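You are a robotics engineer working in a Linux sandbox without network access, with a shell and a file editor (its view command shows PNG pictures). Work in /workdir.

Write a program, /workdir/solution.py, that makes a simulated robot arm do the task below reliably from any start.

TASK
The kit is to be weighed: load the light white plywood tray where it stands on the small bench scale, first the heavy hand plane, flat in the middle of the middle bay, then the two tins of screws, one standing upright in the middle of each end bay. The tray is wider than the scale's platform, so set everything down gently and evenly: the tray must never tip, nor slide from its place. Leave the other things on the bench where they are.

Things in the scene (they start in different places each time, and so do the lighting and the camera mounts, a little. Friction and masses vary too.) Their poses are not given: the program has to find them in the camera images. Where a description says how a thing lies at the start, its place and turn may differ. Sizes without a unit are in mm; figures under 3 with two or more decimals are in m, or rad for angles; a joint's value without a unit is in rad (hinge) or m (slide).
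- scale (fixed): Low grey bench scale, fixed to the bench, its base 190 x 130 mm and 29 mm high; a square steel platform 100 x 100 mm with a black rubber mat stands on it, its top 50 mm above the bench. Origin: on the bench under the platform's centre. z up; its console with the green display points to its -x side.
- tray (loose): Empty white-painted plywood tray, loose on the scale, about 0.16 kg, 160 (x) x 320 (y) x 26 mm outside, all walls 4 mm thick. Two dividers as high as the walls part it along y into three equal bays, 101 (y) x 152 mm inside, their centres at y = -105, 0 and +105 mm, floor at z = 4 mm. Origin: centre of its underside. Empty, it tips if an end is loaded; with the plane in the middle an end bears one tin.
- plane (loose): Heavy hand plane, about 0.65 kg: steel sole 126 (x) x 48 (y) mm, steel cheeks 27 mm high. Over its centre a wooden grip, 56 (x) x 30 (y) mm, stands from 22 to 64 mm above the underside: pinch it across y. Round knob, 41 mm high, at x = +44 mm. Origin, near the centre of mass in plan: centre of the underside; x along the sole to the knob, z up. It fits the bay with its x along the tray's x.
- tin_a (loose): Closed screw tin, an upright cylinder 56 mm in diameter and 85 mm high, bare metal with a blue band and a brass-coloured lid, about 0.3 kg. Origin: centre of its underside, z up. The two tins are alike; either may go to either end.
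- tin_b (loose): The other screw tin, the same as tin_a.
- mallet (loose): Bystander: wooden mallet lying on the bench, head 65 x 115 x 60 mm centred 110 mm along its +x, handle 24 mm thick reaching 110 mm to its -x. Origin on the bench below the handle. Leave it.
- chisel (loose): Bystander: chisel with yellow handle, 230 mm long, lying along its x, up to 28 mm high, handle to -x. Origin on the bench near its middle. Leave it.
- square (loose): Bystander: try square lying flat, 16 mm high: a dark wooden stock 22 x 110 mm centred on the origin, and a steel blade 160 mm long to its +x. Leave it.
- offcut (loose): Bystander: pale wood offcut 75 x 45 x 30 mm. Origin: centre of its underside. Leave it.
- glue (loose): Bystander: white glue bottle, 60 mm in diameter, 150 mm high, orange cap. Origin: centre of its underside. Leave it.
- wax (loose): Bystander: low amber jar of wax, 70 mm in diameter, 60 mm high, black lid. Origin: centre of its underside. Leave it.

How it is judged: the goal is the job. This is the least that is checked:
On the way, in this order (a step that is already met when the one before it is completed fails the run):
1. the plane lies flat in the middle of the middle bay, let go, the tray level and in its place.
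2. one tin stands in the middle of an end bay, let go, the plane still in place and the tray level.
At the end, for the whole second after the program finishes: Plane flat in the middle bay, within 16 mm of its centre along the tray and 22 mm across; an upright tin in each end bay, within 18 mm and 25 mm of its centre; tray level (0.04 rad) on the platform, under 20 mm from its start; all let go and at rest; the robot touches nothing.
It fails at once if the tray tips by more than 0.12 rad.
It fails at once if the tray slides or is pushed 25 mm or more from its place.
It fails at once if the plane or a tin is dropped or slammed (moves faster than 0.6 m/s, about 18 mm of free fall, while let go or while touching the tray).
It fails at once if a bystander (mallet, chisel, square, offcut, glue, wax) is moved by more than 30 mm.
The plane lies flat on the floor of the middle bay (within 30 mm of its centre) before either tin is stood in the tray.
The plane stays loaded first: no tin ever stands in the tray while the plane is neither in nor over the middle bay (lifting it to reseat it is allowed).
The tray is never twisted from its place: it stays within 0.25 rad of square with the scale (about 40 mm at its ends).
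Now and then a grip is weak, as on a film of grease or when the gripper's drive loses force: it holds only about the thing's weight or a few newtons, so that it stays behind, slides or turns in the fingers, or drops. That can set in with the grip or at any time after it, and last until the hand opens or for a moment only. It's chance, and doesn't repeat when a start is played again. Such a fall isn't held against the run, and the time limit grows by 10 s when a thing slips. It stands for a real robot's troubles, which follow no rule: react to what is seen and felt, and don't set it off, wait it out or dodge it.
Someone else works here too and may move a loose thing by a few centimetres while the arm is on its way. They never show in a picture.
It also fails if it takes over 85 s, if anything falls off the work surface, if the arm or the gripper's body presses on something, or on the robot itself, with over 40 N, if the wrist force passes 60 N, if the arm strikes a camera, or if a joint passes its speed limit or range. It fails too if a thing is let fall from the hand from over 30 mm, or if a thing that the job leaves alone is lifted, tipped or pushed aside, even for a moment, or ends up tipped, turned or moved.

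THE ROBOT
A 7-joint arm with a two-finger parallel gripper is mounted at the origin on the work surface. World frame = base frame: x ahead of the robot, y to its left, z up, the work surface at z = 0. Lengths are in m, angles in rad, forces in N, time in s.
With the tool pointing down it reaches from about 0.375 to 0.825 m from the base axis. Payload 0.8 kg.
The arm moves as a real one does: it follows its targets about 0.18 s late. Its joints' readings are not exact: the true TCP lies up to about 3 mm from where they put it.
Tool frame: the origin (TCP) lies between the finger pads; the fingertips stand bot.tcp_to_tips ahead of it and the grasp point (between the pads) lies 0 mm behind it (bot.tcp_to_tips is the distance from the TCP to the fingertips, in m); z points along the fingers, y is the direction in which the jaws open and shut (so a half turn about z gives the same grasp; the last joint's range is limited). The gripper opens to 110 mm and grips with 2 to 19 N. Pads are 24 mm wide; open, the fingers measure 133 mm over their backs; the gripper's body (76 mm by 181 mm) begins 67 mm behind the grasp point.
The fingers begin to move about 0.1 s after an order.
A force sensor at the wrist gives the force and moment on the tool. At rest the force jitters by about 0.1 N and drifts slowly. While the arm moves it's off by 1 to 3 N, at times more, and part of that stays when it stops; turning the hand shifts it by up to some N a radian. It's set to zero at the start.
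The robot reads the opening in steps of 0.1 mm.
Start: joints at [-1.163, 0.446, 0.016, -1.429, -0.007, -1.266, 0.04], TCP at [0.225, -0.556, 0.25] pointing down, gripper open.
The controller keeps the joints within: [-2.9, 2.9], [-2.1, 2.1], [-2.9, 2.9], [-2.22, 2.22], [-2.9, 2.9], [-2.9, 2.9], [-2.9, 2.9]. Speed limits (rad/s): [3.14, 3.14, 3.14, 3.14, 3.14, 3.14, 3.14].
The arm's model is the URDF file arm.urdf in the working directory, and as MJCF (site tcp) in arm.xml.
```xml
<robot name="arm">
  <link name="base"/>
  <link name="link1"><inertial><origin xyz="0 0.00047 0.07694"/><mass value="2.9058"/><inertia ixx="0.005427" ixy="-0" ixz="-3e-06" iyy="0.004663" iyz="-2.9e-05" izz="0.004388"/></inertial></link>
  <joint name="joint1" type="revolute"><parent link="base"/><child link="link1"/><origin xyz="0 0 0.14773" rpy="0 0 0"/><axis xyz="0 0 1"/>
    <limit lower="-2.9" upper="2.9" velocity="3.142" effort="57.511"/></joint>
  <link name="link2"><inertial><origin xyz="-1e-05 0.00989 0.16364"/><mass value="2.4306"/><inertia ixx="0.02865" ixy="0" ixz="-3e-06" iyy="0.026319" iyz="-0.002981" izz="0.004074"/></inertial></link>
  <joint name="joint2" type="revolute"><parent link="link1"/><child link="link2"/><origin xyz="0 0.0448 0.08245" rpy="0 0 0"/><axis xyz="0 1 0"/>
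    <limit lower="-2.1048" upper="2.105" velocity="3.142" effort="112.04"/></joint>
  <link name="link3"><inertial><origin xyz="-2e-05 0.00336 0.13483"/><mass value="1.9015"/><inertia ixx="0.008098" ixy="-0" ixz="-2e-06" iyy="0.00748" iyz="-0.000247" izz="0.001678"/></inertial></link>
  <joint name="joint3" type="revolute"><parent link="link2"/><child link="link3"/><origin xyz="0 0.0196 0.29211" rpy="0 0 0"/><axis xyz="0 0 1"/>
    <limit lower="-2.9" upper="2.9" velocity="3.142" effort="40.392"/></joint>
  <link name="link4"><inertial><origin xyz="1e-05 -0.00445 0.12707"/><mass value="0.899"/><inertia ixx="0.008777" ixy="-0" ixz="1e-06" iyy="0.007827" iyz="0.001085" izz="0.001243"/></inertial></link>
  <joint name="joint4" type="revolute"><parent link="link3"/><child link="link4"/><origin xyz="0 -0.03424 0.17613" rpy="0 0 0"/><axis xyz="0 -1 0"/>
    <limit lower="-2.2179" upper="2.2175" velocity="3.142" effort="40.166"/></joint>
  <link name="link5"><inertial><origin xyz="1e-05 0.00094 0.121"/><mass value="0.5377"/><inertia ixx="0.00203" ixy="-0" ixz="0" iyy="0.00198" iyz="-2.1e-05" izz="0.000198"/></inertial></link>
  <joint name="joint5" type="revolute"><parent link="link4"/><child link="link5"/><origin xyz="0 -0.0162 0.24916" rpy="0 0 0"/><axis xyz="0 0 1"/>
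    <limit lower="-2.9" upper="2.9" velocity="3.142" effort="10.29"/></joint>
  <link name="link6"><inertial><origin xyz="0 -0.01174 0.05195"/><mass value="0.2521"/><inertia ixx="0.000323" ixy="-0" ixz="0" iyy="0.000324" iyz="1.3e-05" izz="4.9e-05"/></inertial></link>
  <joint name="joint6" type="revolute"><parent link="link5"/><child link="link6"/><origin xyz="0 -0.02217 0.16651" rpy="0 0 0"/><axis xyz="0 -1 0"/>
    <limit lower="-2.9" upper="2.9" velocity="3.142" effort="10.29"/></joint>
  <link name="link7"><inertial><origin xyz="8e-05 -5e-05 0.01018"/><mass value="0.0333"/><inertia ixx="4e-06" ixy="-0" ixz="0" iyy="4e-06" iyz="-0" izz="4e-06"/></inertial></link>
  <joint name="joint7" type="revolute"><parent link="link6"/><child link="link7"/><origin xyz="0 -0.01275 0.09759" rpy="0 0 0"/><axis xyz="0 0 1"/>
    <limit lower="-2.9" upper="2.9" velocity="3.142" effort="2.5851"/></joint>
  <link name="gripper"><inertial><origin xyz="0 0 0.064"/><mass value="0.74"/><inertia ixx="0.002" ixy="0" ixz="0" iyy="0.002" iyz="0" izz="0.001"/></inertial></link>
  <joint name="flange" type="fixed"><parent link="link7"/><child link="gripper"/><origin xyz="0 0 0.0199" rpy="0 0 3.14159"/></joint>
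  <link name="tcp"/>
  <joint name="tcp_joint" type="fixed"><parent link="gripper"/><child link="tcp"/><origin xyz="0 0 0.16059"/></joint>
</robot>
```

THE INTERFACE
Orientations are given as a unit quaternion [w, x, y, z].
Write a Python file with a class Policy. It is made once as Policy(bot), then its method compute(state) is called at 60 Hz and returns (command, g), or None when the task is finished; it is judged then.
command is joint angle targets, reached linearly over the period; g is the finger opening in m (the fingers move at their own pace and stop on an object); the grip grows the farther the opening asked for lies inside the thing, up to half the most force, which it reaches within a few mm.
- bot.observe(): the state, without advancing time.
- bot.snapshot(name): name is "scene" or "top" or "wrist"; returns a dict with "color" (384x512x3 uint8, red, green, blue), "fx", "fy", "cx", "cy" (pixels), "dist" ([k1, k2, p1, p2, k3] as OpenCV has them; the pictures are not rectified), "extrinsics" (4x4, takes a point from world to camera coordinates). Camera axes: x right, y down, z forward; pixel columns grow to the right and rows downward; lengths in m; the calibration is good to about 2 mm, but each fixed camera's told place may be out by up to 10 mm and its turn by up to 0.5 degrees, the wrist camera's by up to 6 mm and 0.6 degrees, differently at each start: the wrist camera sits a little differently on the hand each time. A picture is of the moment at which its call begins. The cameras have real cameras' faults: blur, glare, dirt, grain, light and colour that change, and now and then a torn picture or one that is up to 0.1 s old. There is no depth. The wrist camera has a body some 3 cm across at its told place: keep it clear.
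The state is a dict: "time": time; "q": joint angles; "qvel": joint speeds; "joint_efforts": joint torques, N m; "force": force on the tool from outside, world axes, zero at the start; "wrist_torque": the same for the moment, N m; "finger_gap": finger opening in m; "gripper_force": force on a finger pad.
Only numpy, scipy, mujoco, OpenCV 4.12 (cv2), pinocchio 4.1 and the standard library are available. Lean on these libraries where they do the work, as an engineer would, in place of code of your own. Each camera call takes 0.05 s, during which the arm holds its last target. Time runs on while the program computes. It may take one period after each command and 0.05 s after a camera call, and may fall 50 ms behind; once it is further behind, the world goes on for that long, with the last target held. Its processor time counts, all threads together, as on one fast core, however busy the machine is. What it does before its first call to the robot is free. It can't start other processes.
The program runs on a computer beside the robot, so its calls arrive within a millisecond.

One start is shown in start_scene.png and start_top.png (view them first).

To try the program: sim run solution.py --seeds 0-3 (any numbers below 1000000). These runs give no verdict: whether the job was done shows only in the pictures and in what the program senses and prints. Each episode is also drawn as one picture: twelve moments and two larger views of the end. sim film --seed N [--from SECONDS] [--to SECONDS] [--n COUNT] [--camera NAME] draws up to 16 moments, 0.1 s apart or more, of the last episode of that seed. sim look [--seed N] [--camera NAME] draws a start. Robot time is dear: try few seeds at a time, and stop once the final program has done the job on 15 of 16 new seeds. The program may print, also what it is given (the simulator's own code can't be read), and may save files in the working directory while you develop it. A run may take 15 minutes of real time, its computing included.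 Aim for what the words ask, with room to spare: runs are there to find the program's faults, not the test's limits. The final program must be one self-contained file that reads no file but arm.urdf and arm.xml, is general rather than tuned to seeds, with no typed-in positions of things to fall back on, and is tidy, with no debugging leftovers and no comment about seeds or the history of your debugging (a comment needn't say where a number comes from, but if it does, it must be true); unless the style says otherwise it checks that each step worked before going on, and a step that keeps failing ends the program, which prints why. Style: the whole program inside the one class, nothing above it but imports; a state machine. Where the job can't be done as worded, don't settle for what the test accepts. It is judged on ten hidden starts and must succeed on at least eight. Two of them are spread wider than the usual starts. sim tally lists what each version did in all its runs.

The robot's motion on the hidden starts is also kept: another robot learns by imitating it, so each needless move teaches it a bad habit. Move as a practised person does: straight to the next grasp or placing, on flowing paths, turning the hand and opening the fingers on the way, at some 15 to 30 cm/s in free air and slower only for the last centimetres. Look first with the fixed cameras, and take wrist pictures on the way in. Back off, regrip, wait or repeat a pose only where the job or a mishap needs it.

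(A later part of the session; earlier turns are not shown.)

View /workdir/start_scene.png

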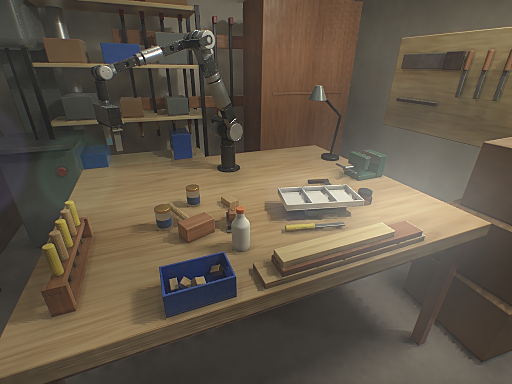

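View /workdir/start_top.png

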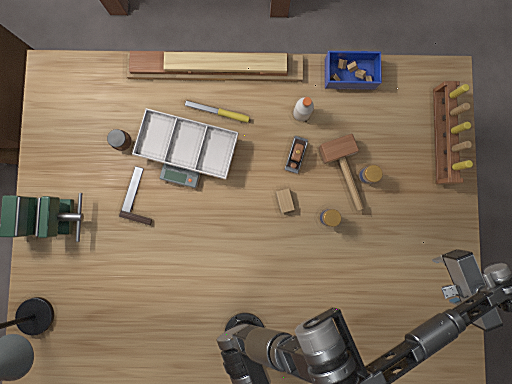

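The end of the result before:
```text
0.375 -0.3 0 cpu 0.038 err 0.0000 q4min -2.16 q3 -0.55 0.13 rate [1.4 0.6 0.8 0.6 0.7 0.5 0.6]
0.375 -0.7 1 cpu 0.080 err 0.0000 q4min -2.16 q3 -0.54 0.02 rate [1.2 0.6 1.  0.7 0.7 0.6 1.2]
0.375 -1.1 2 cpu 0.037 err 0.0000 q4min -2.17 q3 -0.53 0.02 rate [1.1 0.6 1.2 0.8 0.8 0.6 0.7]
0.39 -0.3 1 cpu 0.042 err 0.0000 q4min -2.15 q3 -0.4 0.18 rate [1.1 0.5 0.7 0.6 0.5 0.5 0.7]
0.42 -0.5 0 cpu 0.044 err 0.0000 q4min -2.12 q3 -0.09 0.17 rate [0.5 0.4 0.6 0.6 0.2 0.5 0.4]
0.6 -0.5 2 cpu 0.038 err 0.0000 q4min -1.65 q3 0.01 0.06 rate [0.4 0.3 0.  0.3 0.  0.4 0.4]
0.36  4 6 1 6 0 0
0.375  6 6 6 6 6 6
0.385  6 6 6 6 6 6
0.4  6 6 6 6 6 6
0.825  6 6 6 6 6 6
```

```bash
cd /workdir && sim run solution.py --seeds 100-103 2>&1 | tail -80
```

```text
seed 100: ran (23.63 s, 0.52 s of it while the program computed)
  peaks (forces smoothed over 0.04 s; joint_speed as a share of its limit): {'wrist_N': 7.93, 'joint_speed': 0.3}
  printed:
      6.9 s  plane set down, -1 mm along and -0 mm across its bay
     14.0 s  tin_b set down, +1 mm along and +0 mm across its bay
     21.2 s  tin_a set down, +1 mm along and -0 mm across its bay
     22.3 s  the tray is loaded
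seed 101: ran (25.58 s, 0.6 s of it while the program computed)
  peaks (forces smoothed over 0.04 s; joint_speed as a share of its limit): {'wrist_N': 7.58, 'joint_speed': 0.34}
  printed:
      7.6 s  plane set down, +2 mm along and -2 mm across its bay
     15.3 s  tin_b set down, -1 mm along and -0 mm across its bay
     23.2 s  tin_a set down, -0 mm along and +0 mm across its bay
     24.3 s  the tray is loaded
seed 102: ran (25.23 s, 0.5 s of it while the program computed)
  peaks (forces smoothed over 0.04 s; joint_speed as a share of its limit): {'wrist_N': 8.04, 'joint_speed': 0.3}; upsets: ['plane was moved 26 mm at 2.1 s']
  printed:
      2.5 s  reaching for plane: it has moved
      7.2 s  plane set down, -1 mm along and +8 mm across its bay
     14.5 s  tin_b set down, +0 mm along and +1 mm across its bay
     22.9 s  tin_a set down, +1 mm along and -0 mm across its bay
     23.9 s  the tray is loaded
seed 103: ran (26.81 s, 0.64 s of it while the program computed)
  peaks (forces smoothed over 0.04 s; joint_speed as a share of its limit): {'wrist_N': 8.73, 'joint_speed': 0.38}; upsets: ['plane was moved 18 mm at 2.2 s']
  printed:
      8.0 s  plane set down, +0 mm along and -1 mm across its bay
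     16.2 s  tin_a set down, -0 mm along and -1 mm across its bay
     24.4 s  tin_b set down, -1 mm along and -0 mm across its bay
     25.5 s  the tray is loaded
seed 100 drawn, picture: /workdir/pics/film_41_100.png
seed 101 drawn, picture: /workdir/pics/film_41_101.png
seed 102 drawn, picture: /workdir/pics/film_41_102.png
seed 103 drawn, picture: /workdir/pics/film_41_103.png
4 run
```

View /workdir/pics/film_41_102.png

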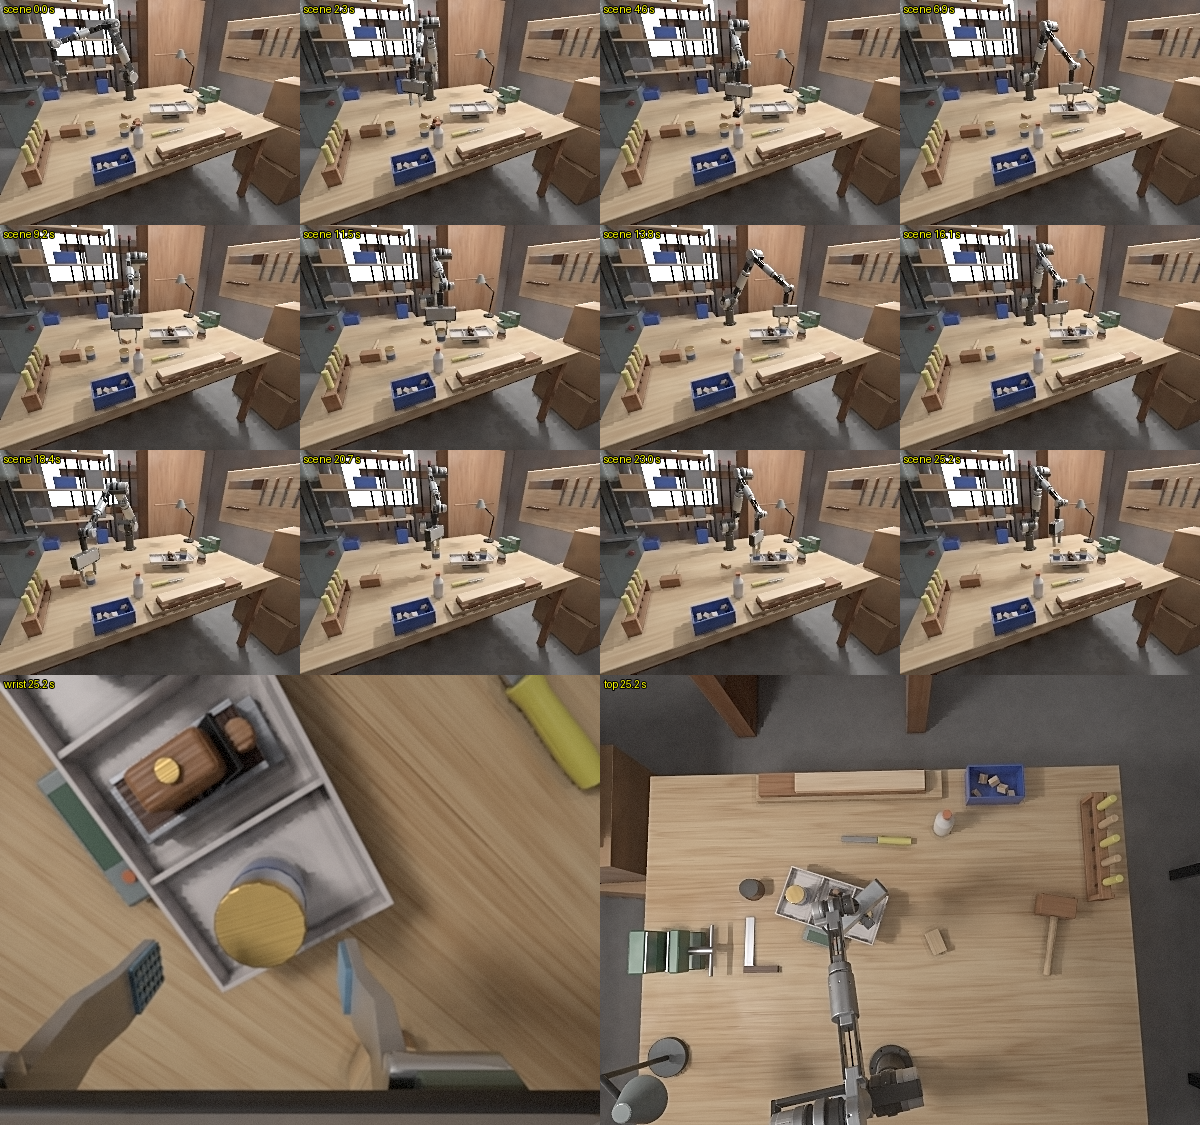

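```bash
cd /workdir && sim film --seed 102 --from 2.0 --to 8.0 --n 12 --camera wrist; sim film --seed 102 --from 9.0 --to 9.3 --n 1 --camera top
```

```text
picture: /workdir/pics/part_0_102.png
picture: /workdir/pics/part_1_102.png
```

View /workdir/pics/part_0_102.png

View /workdir/pics/part_1_102.png

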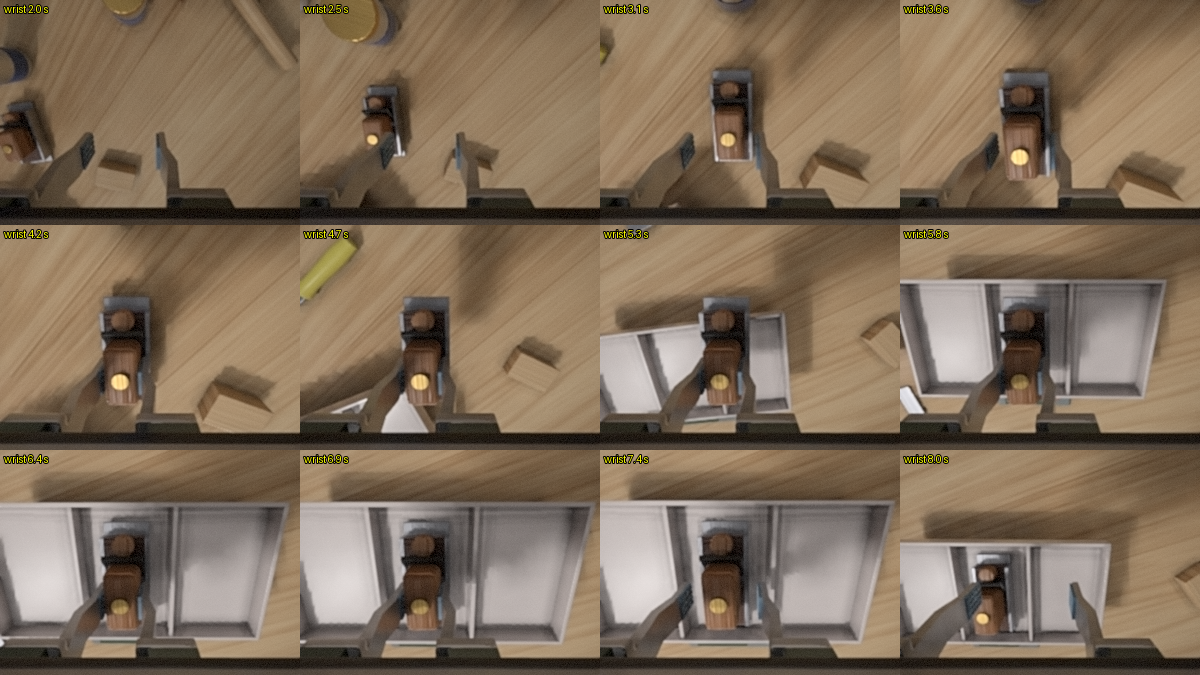

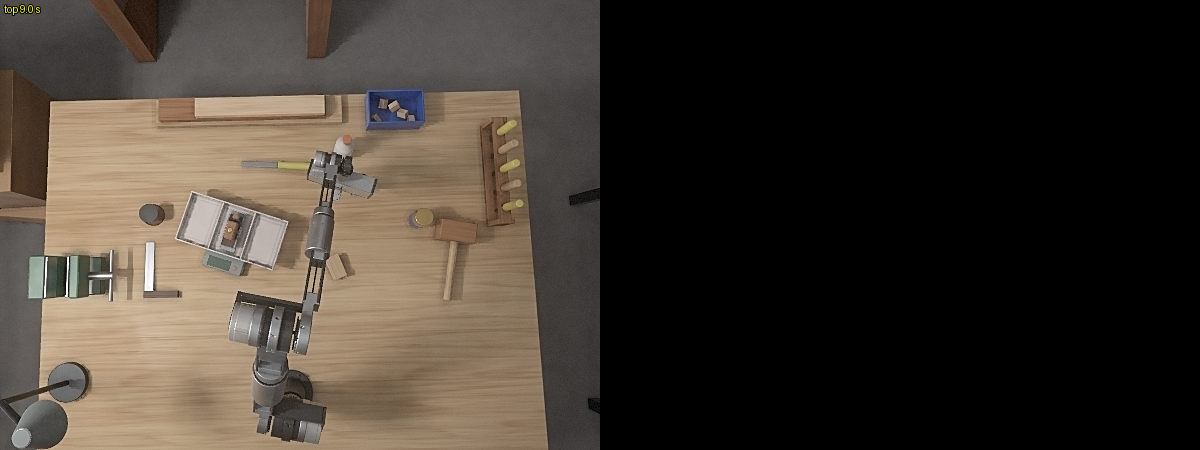

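```bash
cd /workdir && sim run solution.py --seeds 104-109 2>&1 | tail -100
```

```text
seed 104: ran (21.72 s, 0.43 s of it while the program computed)
  peaks (forces smoothed over 0.04 s; joint_speed as a share of its limit): {'wrist_N': 7.86, 'joint_speed': 0.2}
  printed:
      6.9 s  plane set down, +0 mm along and +2 mm across its bay
     12.8 s  tin_a set down, +0 mm along and +0 mm across its bay
     19.3 s  tin_b set down, +0 mm along and +1 mm across its bay
     20.4 s  the tray is loaded
seed 105: ran (26.72 s, 0.63 s of it while the program computed)
  peaks (forces smoothed over 0.04 s; joint_speed as a share of its limit): {'wrist_N': 7.83, 'joint_speed': 0.26}; upsets: ['plane was moved 29 mm at 1.6 s']
  printed:
      8.0 s  plane set down, +0 mm along and -1 mm across its bay
     15.4 s  tin_a set down, +0 mm along and -0 mm across its bay
     18.6 s  reaching for tin_b: it has moved
     24.4 s  tin_b set down, -0 mm along and -0 mm across its bay
     25.4 s  the tray is loaded
seed 106: ran (23.85 s, 0.38 s of it while the program computed)
  peaks (forces smoothed over 0.04 s; joint_speed as a share of its limit): {'wrist_N': 7.67, 'joint_speed': 0.19}
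  printed:
      7.2 s  plane set down, -1 mm along and -1 mm across its bay
     13.4 s  tin_a set down, -1 mm along and -0 mm across its bay
     21.5 s  tin_b set down, -1 mm along and -1 mm across its bay
     22.6 s  the tray is loaded
seed 107: ran (26.01 s, 0.49 s of it while the program computed)
  peaks (forces smoothed over 0.04 s; joint_speed as a share of its limit): {'wrist_N': 9.03, 'joint_speed': 0.19}
  printed:
      7.3 s  plane set down, +1 mm along and +2 mm across its bay
     15.0 s  tin_b set down, +2 mm along and -0 mm across its bay
     23.6 s  tin_a set down, +1 mm along and -0 mm across its bay
     24.7 s  the tray is loaded
seed 108: ran (24.05 s, 0.35 s of it while the program computed)
  peaks (forces smoothed over 0.04 s; joint_speed as a share of its limit): {'wrist_N': 10.2, 'joint_speed': 0.21}; upsets: ['plane was moved 27 mm at 1.3 s']
  printed:
      1.6 s  reaching for plane: it has moved
      7.2 s  plane set down, -0 mm along and -1 mm across its bay
     14.2 s  tin_b set down, -0 mm along and +1 mm across its bay
     21.7 s  tin_a set down, -0 mm along and -0 mm across its bay
     22.8 s  the tray is loaded
seed 109: ran (26.97 s, 0.53 s of it while the program computed)
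  peaks (forces smoothed over 0.04 s; joint_speed as a share of its limit): {'wrist_N': 10.23, 'joint_speed': 0.26}
  printed:
      3.9 s  plane is loose in the fingers, setting it back
      4.0 s  plane slipped out of the fingers
      9.7 s  plane set down, +1 mm along and +1 mm across its bay
     16.5 s  tin_a set down, +0 mm along and +1 mm across its bay
     24.6 s  tin_b set down, +0 mm along and +2 mm across its bay
     25.7 s  the tray is loaded
seed 104 drawn, picture: /workdir/pics/film_47_104.png
seed 105 drawn, picture: /workdir/pics/film_47_105.png
seed 106 drawn, picture: /workdir/pics/film_47_106.png
seed 107 drawn, picture: /workdir/pics/film_47_107.png
seed 108 drawn, picture: /workdir/pics/film_47_108.png
seed 109 drawn, picture: /workdir/pics/film_47_109.png
6 run
```

```bash
cd /workdir && sim film --seed 105 --from 16.5 --to 21.0 --n 12 --camera wrist; sim run solution.py --seeds 110-115 2>&1 | tail -100
```

```text
picture: /workdir/pics/part_2_105.png
seed 110: ran (23.91 s, 0.47 s of it while the program computed)
  peaks (forces smoothed over 0.04 s; joint_speed as a share of its limit): {'wrist_N': 11.41, 'joint_speed': 0.4}
  printed:
      7.3 s  plane set down, +0 mm along and +0 mm across its bay
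     14.4 s  tin_b set down, -1 mm along and -1 mm across its bay
     21.5 s  tin_a set down, -0 mm along and -0 mm across its bay
     22.6 s  the tray is loaded
seed 111: ran (30.06 s, 0.57 s of it while the program computed)
  peaks (forces smoothed over 0.04 s; joint_speed as a share of its limit): {'wrist_N': 11.31, 'joint_speed': 0.2}
  printed:
      3.8 s  plane slipped out of the fingers
      9.4 s  plane set down, +0 mm along and -1 mm across its bay
     15.3 s  tin_b set down, +0 mm along and -1 mm across its bay
     20.3 s  tin_a is loose in the fingers, setting it back
     27.7 s  tin_a set down, +0 mm along and -1 mm across its bay
     28.8 s  the tray is loaded
seed 112: ran (29.83 s, 0.57 s of it while the program computed)
  peaks (forces smoothed over 0.04 s; joint_speed as a share of its limit): {'wrist_N': 11.3, 'joint_speed': 0.52}
  printed:
      4.2 s  plane is loose in the fingers, setting it back
      4.2 s  plane slipped out of the fingers
     10.2 s  plane set down, +1 mm along and -1 mm across its bay
     18.4 s  tin_a set down, +0 mm along and -1 mm across its bay
     21.5 s  reaching for tin_b: it has moved
     27.4 s  tin_b set down, -0 mm along and -1 mm across its bay
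     28.5 s  the tray is loaded
seed 113: ran (25.3 s, 0.43 s of it while the program computed)
  peaks (forces smoothed over 0.04 s; joint_speed as a share of its limit): {'wrist_N': 8.94, 'joint_speed': 0.25}
  printed:
      7.7 s  plane set down, +1 mm along and -2 mm across its bay
     14.6 s  tin_b set down, +0 mm along and -1 mm across its bay
     22.9 s  tin_a set down, -0 mm along and -0 mm across its bay
     24.0 s  the tray is loaded
seed 114: ran (26.45 s, 0.57 s of it while the program computed)
  peaks (forces smoothed over 0.04 s; joint_speed as a share of its limit): {'wrist_N': 7.77, 'joint_speed': 0.2}
  printed:
      3.4 s  plane slipped out of the fingers
      9.8 s  plane set down, +1 mm along and -0 mm across its bay
     16.8 s  tin_b set down, -0 mm along and -0 mm across its bay
     24.1 s  tin_a set down, +0 mm along and -0 mm across its bay
     25.1 s  the tray is loaded
seed 115: ran (26.39 s, 0.39 s of it while the program computed)
  peaks (forces smoothed over 0.04 s; joint_speed as a share of its limit): {'wrist_N': 8.0, 'joint_speed': 0.19}
  printed:
      7.5 s  plane set down, +1 mm along and -1 mm across its bay
     14.8 s  tin_a set down, -0 mm along and -1 mm across its bay
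     24.0 s  tin_b set down, +0 mm along and -0 mm across its bay
     25.1 s  the tray is loaded
seed 110 drawn, picture: /workdir/pics/film_53_110.png
seed 111 drawn, picture: /workdir/pics/film_53_111.png
seed 112 drawn, picture: /workdir/pics/film_53_112.png
seed 113 drawn, picture: /workdir/pics/film_53_113.png
seed 114 drawn, picture: /workdir/pics/film_53_114.png
seed 115 drawn, picture: /workdir/pics/film_53_115.png
6 run
```

```bash
cd /workdir && python - <<'E'
import cv2,glob,numpy as np
ims=[]
for s in range(100,116):
    f=glob.glob(f'pics/film_*_{s}.png')[0];im=cv2.imread(f)[675:]
    ims.append(cv2.resize(im,None,fx=.66,fy=.66,interpolation=cv2.INTER_AREA))
    cv2.putText(ims[-1],str(s),(10,50),0,1,(0,0,255),2)
for k in range(2):
    cv2.imwrite(f'pics/ends{k}.png',np.vstack([np.hstack(ims[8*k+2*i:8*k+2*i+2]) for i in range(4)]))
E
sim tally; sim film --seed 112 --from 19.5 --to 24.0 --n 12 --camera wrist; sim film --seed 111 --from 18.5 --to 24.5 --n 16 --camera wrist
```

View /workdir/pics/ends0.png

View /workdir/pics/ends1.png

View /workdir/pics/part_2_105.png

```text
version 1, dev/cap.py: 12 runs, on seeds 0-11; peak wrist force 0 N, highest fall 0 mm, largest shift of a thing to be left alone 0 mm
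version 2, dev/probe.py: 1 runs, on seeds 0; peak wrist force 10 N, highest fall 0 mm, largest shift of a thing to be left alone 0 mm
version 3, dev/logged.py: 4 runs, on seeds 1-4; peak wrist force 12 N, highest fall 0 mm, largest shift of a thing to be left alone 0 mm
version 4, dev/logged.py: 8 runs, on seeds 5-12; peak wrist force 14 N, highest fall 0 mm, largest shift of a thing to be left alone 0 mm
version 5, dev/logged.py: 4 runs, on seeds 5-8; peak wrist force 13 N, highest fall 70 mm, largest shift of a thing to be left alone 2 mm
version 6, dev/logged.py: 4 runs, on seeds 13-16; peak wrist force 15 N, highest fall 46 mm, largest shift of a thing to be left alone 5 mm
version 7, dev/logged.py: 4 runs, on seeds 17-20; peak wrist force 9 N, highest fall 49 mm, largest shift of a thing to be left alone 82 mm
version 8, solution.py as it stands: 16 runs, on seeds 100-115; peak wrist force 11 N, highest fall 0 mm, largest shift of a thing to be left alone 0 mm
picture: /workdir/pics/part_3_112.png
picture: /workdir/pics/part_4_111.png
```

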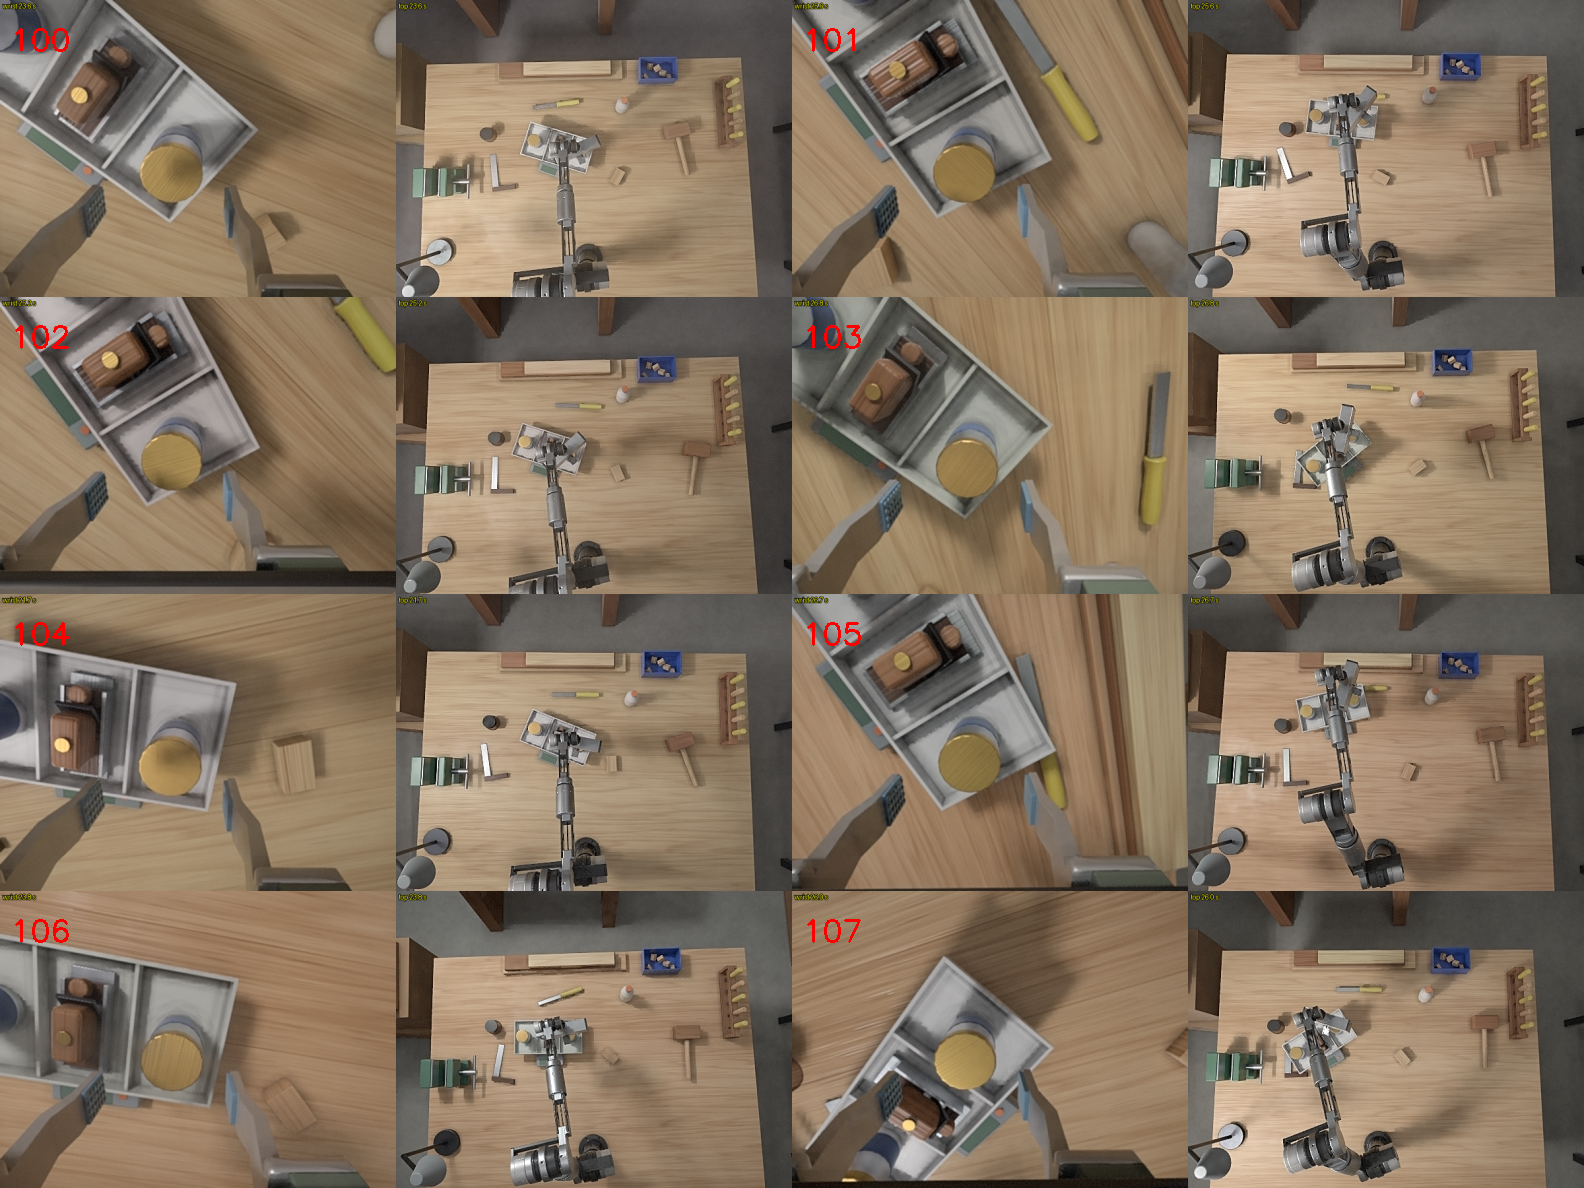

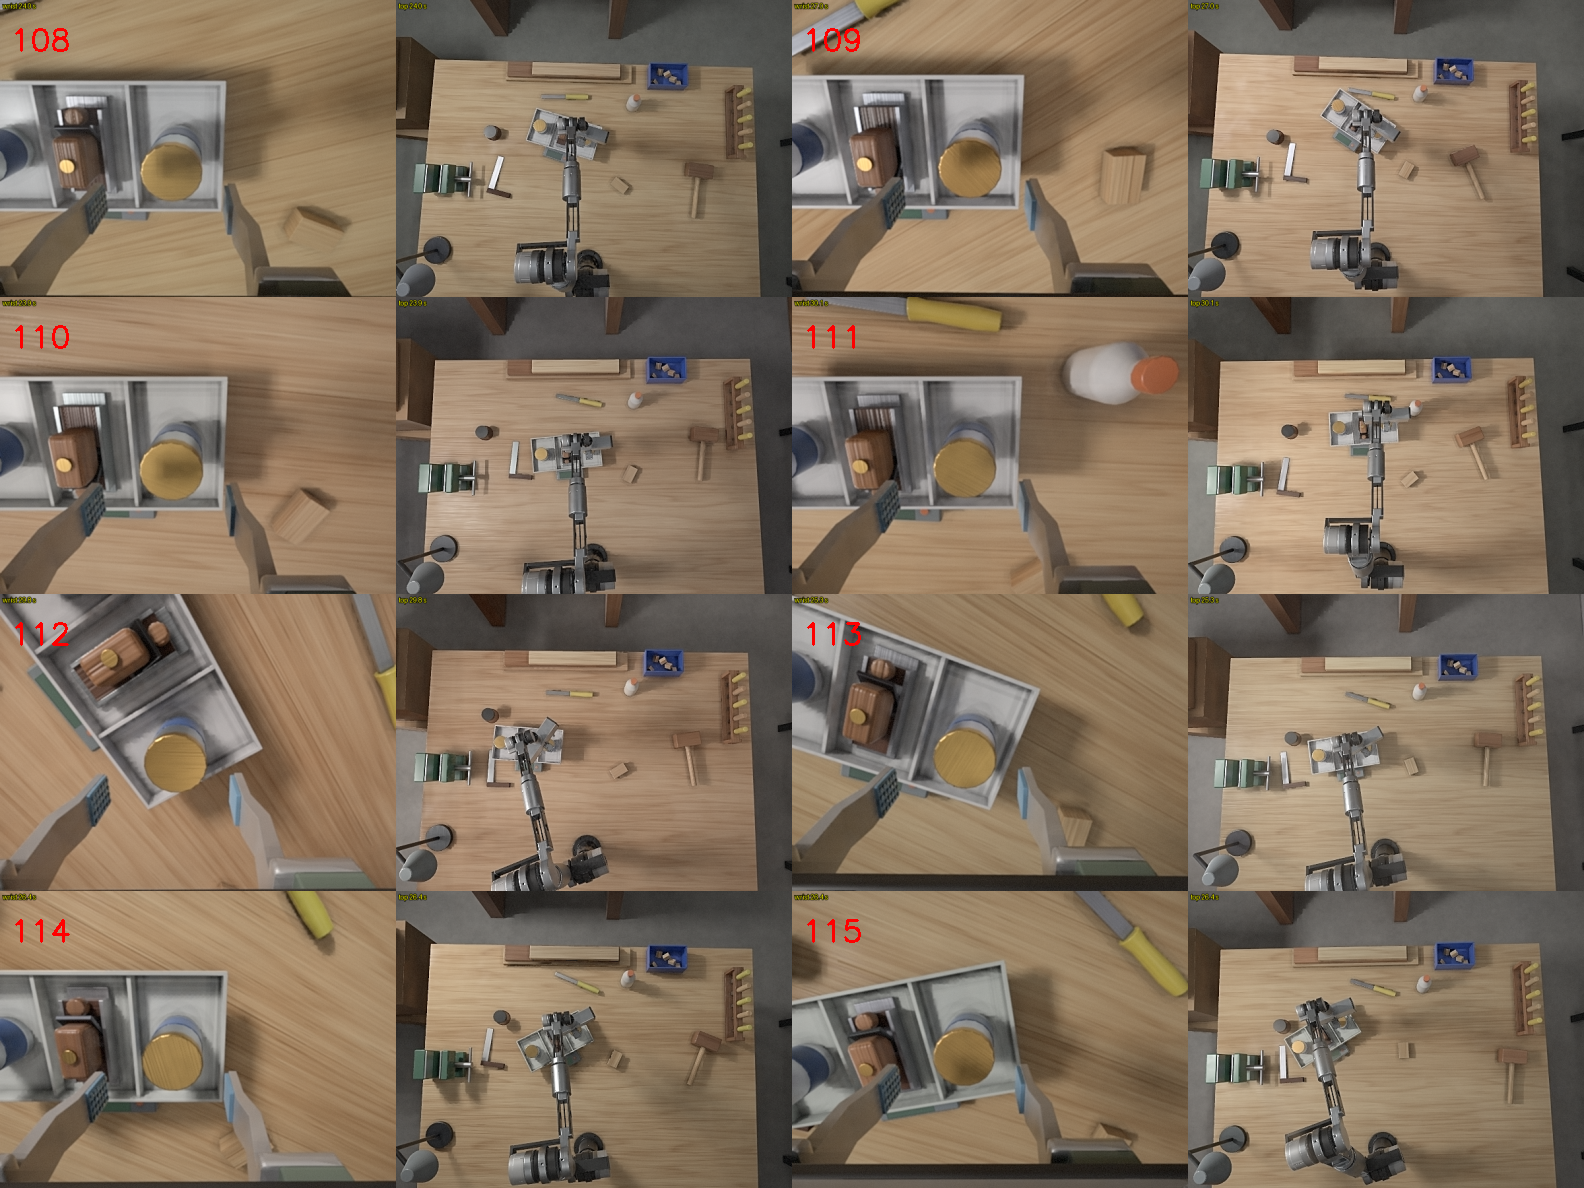

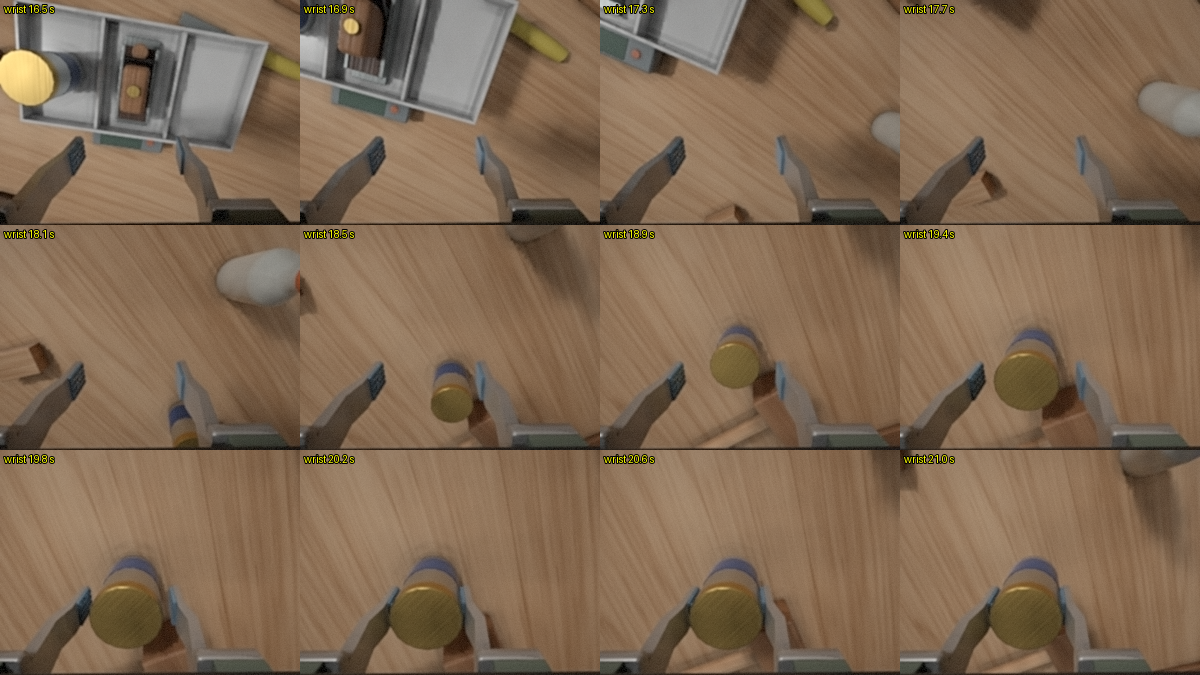

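View /workdir/pics/part_3_112.png

View /workdir/pics/part_4_111.png

```bash
cd /workdir && sim tally | tail -3; grep -n -i "seed\|debug\|open(\|pickle" solution.py; python -c "
import ast;print([type(n).__name__ for n in ast.parse(open('solution.py').read()).body])"; wc -l solution.py
```

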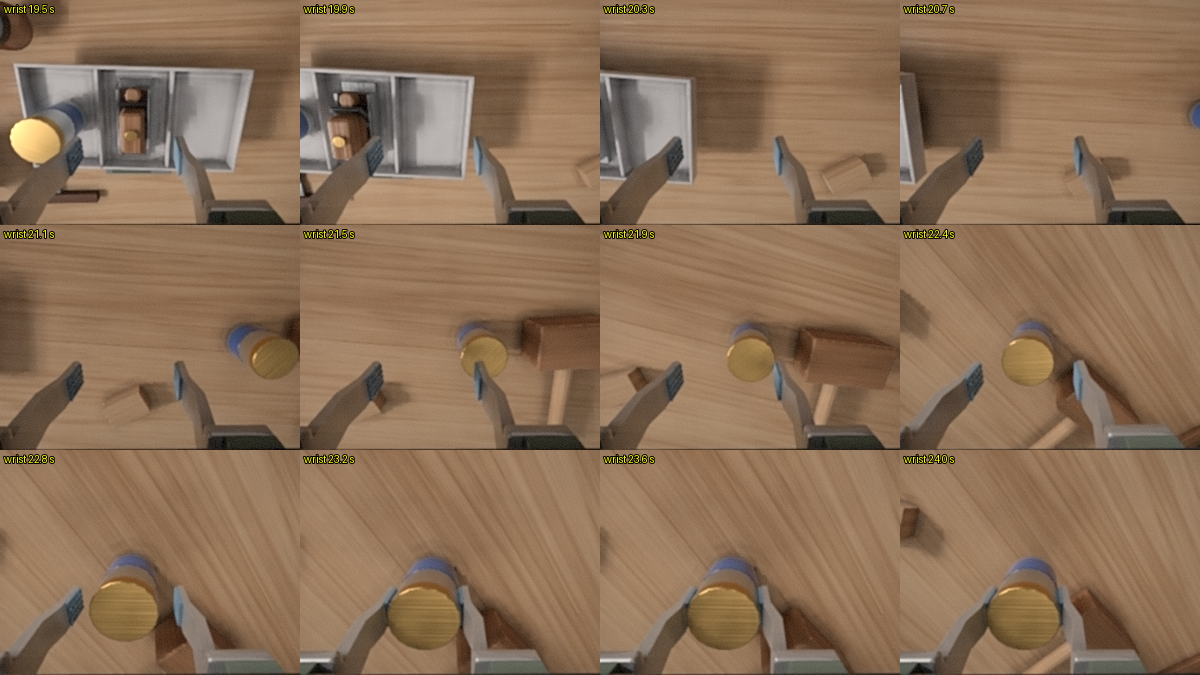

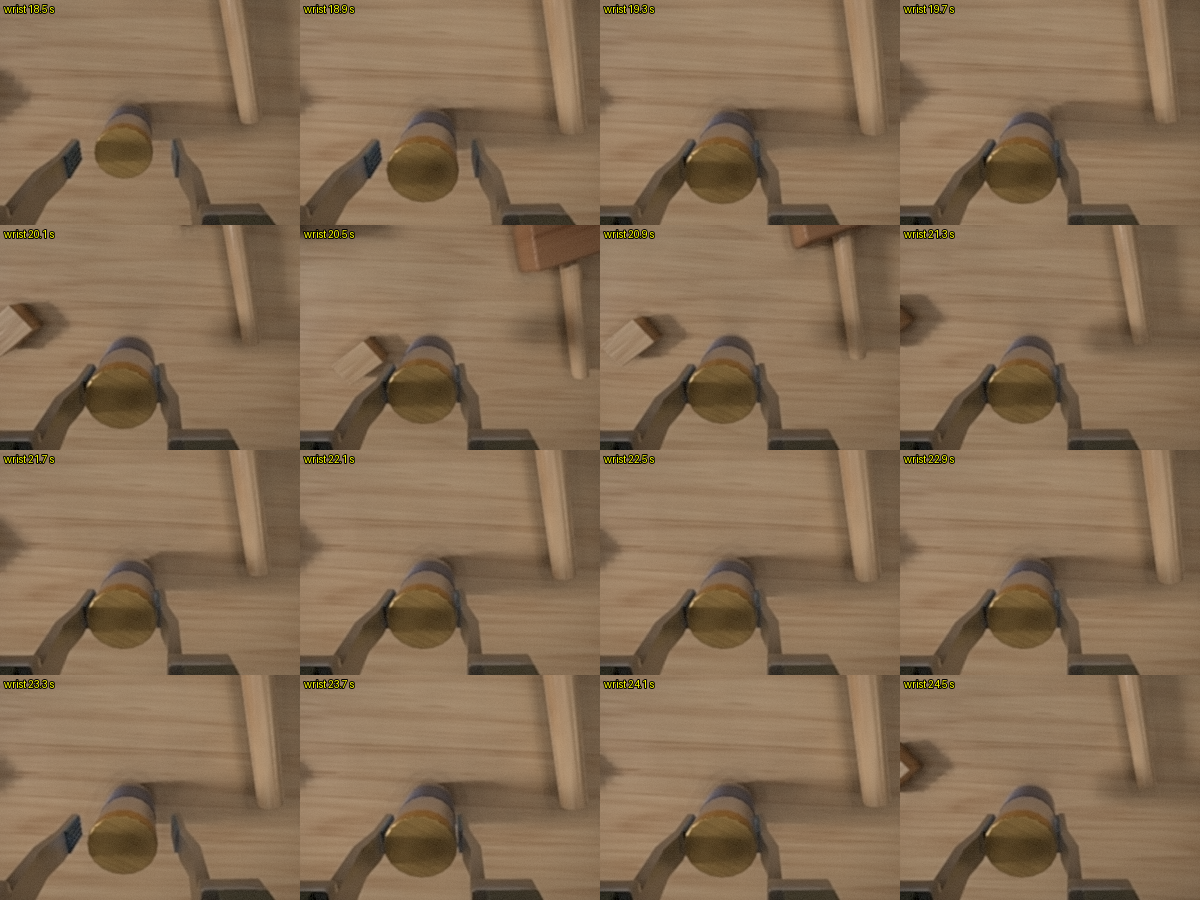

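```text
version 6, dev/logged.py: 4 runs, on seeds 13-16; peak wrist force 15 N, highest fall 46 mm, largest shift of a thing to be left alone 5 mm
version 7, dev/logged.py: 4 runs, on seeds 17-20; peak wrist force 9 N, highest fall 49 mm, largest shift of a thing to be left alone 82 mm
version 8, solution.py as it stands: 16 runs, on seeds 100-115; peak wrist force 11 N, highest fall 0 mm, largest shift of a thing to be left alone 0 mm
['Import', 'Import', 'Import', 'Import', 'ImportFrom', 'ImportFrom', 'ClassDef']
951 solution.py
```

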